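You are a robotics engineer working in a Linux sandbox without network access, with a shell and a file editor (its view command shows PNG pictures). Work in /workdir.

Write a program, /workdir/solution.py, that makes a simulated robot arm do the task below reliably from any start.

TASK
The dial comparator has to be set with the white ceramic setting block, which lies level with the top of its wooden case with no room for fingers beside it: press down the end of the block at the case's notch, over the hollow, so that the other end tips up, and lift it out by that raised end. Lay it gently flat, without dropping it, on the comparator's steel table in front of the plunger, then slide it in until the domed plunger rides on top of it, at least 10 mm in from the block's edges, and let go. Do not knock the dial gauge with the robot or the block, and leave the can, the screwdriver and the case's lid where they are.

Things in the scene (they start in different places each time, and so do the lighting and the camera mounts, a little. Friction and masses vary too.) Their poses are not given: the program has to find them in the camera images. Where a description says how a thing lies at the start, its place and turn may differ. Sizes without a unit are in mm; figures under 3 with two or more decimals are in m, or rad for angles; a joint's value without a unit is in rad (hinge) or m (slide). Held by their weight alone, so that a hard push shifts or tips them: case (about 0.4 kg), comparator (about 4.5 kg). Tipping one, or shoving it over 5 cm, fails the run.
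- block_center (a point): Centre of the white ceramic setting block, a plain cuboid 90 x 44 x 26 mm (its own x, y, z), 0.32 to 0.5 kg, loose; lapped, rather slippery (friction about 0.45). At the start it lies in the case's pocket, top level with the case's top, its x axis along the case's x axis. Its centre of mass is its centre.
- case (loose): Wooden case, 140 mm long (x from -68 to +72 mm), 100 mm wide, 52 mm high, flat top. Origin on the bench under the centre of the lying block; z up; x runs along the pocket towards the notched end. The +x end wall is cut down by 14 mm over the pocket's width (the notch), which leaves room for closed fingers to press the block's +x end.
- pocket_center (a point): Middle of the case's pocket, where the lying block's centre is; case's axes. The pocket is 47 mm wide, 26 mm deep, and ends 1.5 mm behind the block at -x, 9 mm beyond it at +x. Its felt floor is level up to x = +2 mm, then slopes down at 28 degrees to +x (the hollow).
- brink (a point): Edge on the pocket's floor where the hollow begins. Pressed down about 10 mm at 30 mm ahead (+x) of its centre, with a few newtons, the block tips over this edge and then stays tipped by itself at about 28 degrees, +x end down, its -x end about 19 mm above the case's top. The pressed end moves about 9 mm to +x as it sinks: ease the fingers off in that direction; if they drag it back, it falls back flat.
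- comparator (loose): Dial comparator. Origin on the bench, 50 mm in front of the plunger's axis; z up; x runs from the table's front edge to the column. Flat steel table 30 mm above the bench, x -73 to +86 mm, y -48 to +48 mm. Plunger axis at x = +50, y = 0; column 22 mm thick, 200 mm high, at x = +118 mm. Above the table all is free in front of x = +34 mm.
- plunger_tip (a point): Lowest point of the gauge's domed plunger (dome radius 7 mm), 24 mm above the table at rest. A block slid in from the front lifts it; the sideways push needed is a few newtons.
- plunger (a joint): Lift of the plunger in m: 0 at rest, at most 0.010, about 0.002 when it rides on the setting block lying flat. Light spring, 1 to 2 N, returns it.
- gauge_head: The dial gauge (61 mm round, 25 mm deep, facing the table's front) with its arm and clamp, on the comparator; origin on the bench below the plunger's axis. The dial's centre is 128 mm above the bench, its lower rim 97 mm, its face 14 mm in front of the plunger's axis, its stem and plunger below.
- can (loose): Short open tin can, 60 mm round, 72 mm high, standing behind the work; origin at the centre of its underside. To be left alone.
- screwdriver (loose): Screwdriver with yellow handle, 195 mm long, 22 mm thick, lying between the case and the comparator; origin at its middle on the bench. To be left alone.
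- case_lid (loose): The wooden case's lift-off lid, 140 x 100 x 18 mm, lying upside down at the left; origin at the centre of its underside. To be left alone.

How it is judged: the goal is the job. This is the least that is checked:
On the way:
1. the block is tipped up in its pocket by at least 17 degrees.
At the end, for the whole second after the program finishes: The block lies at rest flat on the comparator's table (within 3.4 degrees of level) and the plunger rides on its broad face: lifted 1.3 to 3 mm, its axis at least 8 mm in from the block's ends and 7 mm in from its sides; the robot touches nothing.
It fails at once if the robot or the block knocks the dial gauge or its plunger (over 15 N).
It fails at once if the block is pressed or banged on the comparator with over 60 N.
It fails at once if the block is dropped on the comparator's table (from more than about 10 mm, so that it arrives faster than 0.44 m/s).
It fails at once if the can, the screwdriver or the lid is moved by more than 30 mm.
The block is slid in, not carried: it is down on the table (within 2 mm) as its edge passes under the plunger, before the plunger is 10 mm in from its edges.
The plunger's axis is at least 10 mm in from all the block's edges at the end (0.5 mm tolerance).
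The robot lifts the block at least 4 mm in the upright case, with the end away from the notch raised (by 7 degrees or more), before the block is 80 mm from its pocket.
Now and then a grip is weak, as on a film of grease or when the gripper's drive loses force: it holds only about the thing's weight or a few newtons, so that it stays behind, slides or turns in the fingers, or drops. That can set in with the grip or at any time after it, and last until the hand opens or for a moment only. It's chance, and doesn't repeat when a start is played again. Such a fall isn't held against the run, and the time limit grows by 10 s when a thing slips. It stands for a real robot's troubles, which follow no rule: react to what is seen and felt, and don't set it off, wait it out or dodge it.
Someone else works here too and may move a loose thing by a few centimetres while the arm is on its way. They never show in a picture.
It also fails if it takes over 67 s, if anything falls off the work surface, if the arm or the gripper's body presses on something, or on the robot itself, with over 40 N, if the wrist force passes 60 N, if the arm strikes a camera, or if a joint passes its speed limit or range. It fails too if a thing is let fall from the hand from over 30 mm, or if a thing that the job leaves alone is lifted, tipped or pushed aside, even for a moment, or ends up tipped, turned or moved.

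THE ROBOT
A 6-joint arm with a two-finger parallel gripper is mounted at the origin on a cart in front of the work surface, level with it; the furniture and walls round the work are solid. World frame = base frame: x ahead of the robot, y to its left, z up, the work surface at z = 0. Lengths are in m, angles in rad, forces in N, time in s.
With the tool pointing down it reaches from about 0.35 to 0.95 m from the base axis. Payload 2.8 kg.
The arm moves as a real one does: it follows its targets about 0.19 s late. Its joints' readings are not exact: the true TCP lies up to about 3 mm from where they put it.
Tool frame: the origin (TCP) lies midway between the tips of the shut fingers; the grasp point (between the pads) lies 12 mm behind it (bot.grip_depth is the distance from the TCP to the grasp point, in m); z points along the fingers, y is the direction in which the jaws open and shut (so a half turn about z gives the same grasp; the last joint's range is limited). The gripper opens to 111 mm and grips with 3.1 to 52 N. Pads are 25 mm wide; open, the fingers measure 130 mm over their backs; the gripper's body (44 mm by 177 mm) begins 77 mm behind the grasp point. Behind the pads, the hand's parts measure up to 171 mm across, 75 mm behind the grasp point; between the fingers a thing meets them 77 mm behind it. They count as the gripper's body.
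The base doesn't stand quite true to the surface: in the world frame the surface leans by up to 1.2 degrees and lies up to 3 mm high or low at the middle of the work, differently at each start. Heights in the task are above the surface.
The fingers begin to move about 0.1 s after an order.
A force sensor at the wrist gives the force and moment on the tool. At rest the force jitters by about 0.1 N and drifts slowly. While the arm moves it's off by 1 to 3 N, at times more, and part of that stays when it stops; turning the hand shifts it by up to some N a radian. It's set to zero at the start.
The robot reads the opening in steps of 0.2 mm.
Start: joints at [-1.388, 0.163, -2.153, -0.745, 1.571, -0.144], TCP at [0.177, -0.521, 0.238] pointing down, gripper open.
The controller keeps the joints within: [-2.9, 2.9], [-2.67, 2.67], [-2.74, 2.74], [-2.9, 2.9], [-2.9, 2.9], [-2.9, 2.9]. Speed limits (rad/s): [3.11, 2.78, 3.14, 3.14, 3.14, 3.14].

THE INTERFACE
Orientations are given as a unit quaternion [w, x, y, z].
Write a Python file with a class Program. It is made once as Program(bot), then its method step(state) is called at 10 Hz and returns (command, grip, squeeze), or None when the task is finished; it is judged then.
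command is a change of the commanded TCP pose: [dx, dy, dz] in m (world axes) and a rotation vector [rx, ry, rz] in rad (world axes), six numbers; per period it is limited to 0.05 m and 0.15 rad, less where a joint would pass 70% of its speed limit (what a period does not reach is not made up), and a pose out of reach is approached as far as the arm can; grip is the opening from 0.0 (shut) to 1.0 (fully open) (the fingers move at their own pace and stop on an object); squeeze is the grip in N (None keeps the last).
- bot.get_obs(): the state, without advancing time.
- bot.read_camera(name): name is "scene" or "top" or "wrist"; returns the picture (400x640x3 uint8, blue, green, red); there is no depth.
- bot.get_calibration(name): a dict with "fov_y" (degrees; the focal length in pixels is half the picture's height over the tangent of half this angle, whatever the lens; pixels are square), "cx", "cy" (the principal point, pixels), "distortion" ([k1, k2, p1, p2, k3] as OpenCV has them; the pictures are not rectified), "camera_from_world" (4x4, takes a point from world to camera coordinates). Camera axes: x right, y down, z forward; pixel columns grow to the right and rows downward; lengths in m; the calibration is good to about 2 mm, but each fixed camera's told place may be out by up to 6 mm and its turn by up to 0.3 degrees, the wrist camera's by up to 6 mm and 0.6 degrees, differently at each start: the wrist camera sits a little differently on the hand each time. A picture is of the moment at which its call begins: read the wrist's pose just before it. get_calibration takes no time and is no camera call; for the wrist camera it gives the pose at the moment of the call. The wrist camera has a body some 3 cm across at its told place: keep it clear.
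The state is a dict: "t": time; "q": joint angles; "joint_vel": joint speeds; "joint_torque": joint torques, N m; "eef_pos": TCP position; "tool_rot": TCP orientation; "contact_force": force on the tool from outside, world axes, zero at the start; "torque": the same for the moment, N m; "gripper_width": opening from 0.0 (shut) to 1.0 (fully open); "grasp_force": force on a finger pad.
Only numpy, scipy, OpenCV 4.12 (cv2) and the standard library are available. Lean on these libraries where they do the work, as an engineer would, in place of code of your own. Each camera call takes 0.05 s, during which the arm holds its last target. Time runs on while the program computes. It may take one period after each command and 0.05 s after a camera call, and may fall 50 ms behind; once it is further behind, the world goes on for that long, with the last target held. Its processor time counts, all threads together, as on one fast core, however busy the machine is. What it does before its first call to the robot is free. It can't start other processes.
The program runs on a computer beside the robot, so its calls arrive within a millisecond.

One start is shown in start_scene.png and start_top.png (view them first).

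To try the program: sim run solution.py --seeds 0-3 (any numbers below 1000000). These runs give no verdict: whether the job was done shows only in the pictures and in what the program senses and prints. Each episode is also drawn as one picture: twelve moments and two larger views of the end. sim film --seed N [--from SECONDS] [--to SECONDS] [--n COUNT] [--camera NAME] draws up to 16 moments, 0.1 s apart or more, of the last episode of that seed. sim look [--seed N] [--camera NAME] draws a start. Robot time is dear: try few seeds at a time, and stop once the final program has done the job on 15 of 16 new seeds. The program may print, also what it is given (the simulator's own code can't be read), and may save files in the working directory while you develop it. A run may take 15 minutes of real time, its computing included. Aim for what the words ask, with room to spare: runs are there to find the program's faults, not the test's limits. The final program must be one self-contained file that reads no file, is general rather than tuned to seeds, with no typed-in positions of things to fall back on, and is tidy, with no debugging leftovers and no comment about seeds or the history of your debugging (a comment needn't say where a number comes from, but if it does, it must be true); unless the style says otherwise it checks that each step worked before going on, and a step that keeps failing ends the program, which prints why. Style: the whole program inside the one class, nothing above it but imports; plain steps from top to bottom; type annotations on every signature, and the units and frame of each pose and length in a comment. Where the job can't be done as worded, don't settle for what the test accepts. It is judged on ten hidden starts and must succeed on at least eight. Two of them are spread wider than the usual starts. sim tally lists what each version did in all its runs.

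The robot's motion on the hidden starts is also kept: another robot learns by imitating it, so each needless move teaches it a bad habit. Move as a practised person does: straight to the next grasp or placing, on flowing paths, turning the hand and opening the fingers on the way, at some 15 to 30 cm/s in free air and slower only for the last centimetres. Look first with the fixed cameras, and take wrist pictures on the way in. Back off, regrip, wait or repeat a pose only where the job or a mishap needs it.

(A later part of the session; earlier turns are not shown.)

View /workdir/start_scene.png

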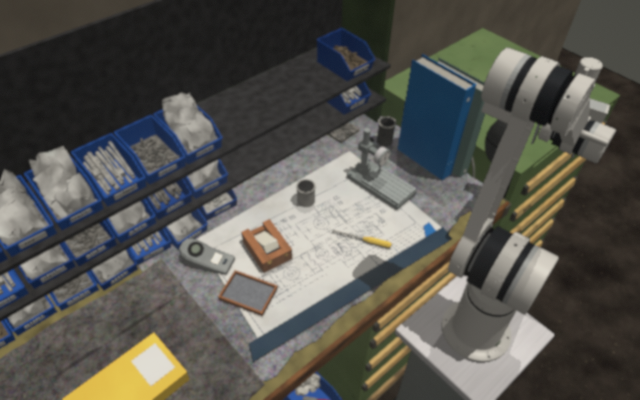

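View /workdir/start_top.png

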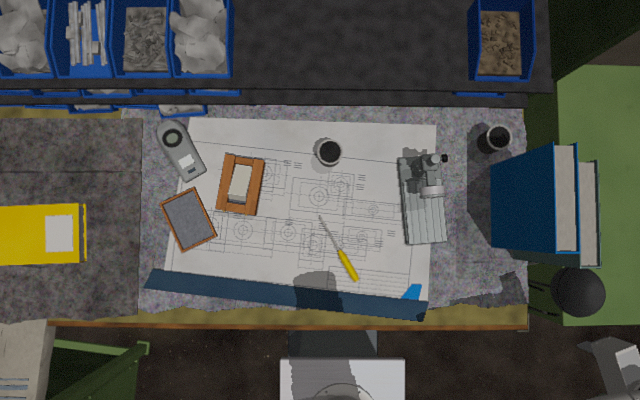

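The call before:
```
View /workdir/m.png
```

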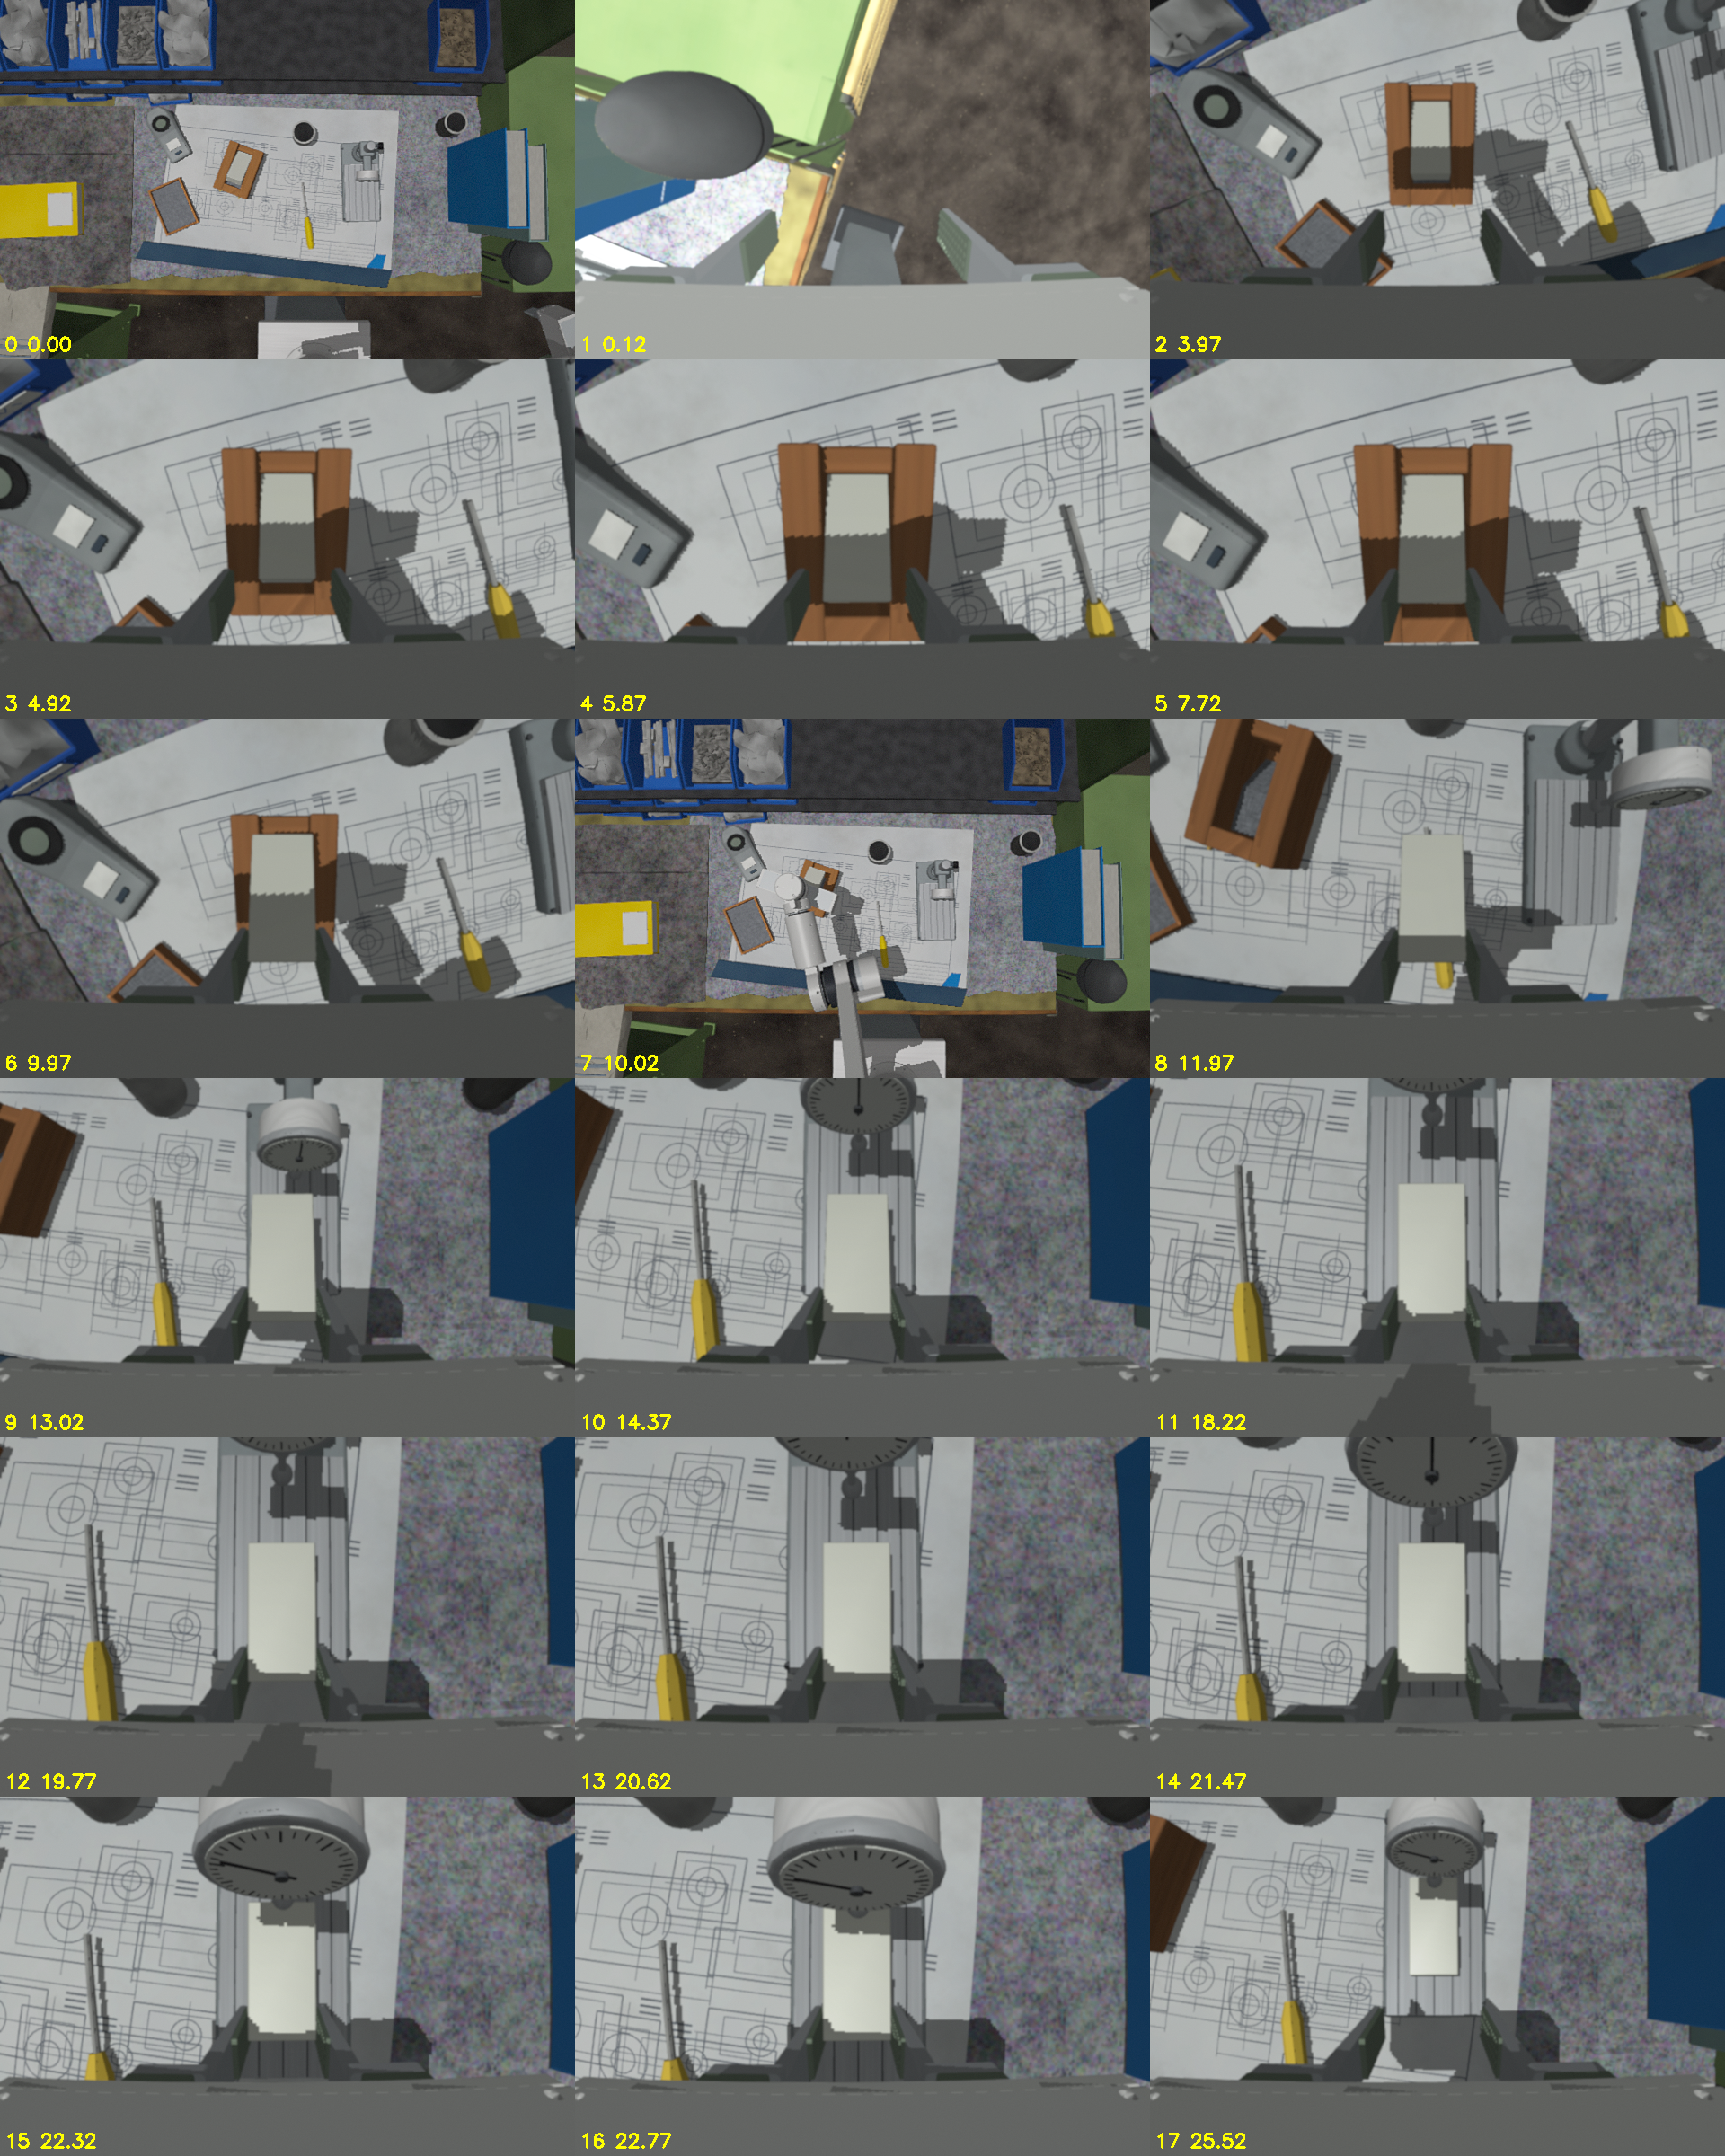

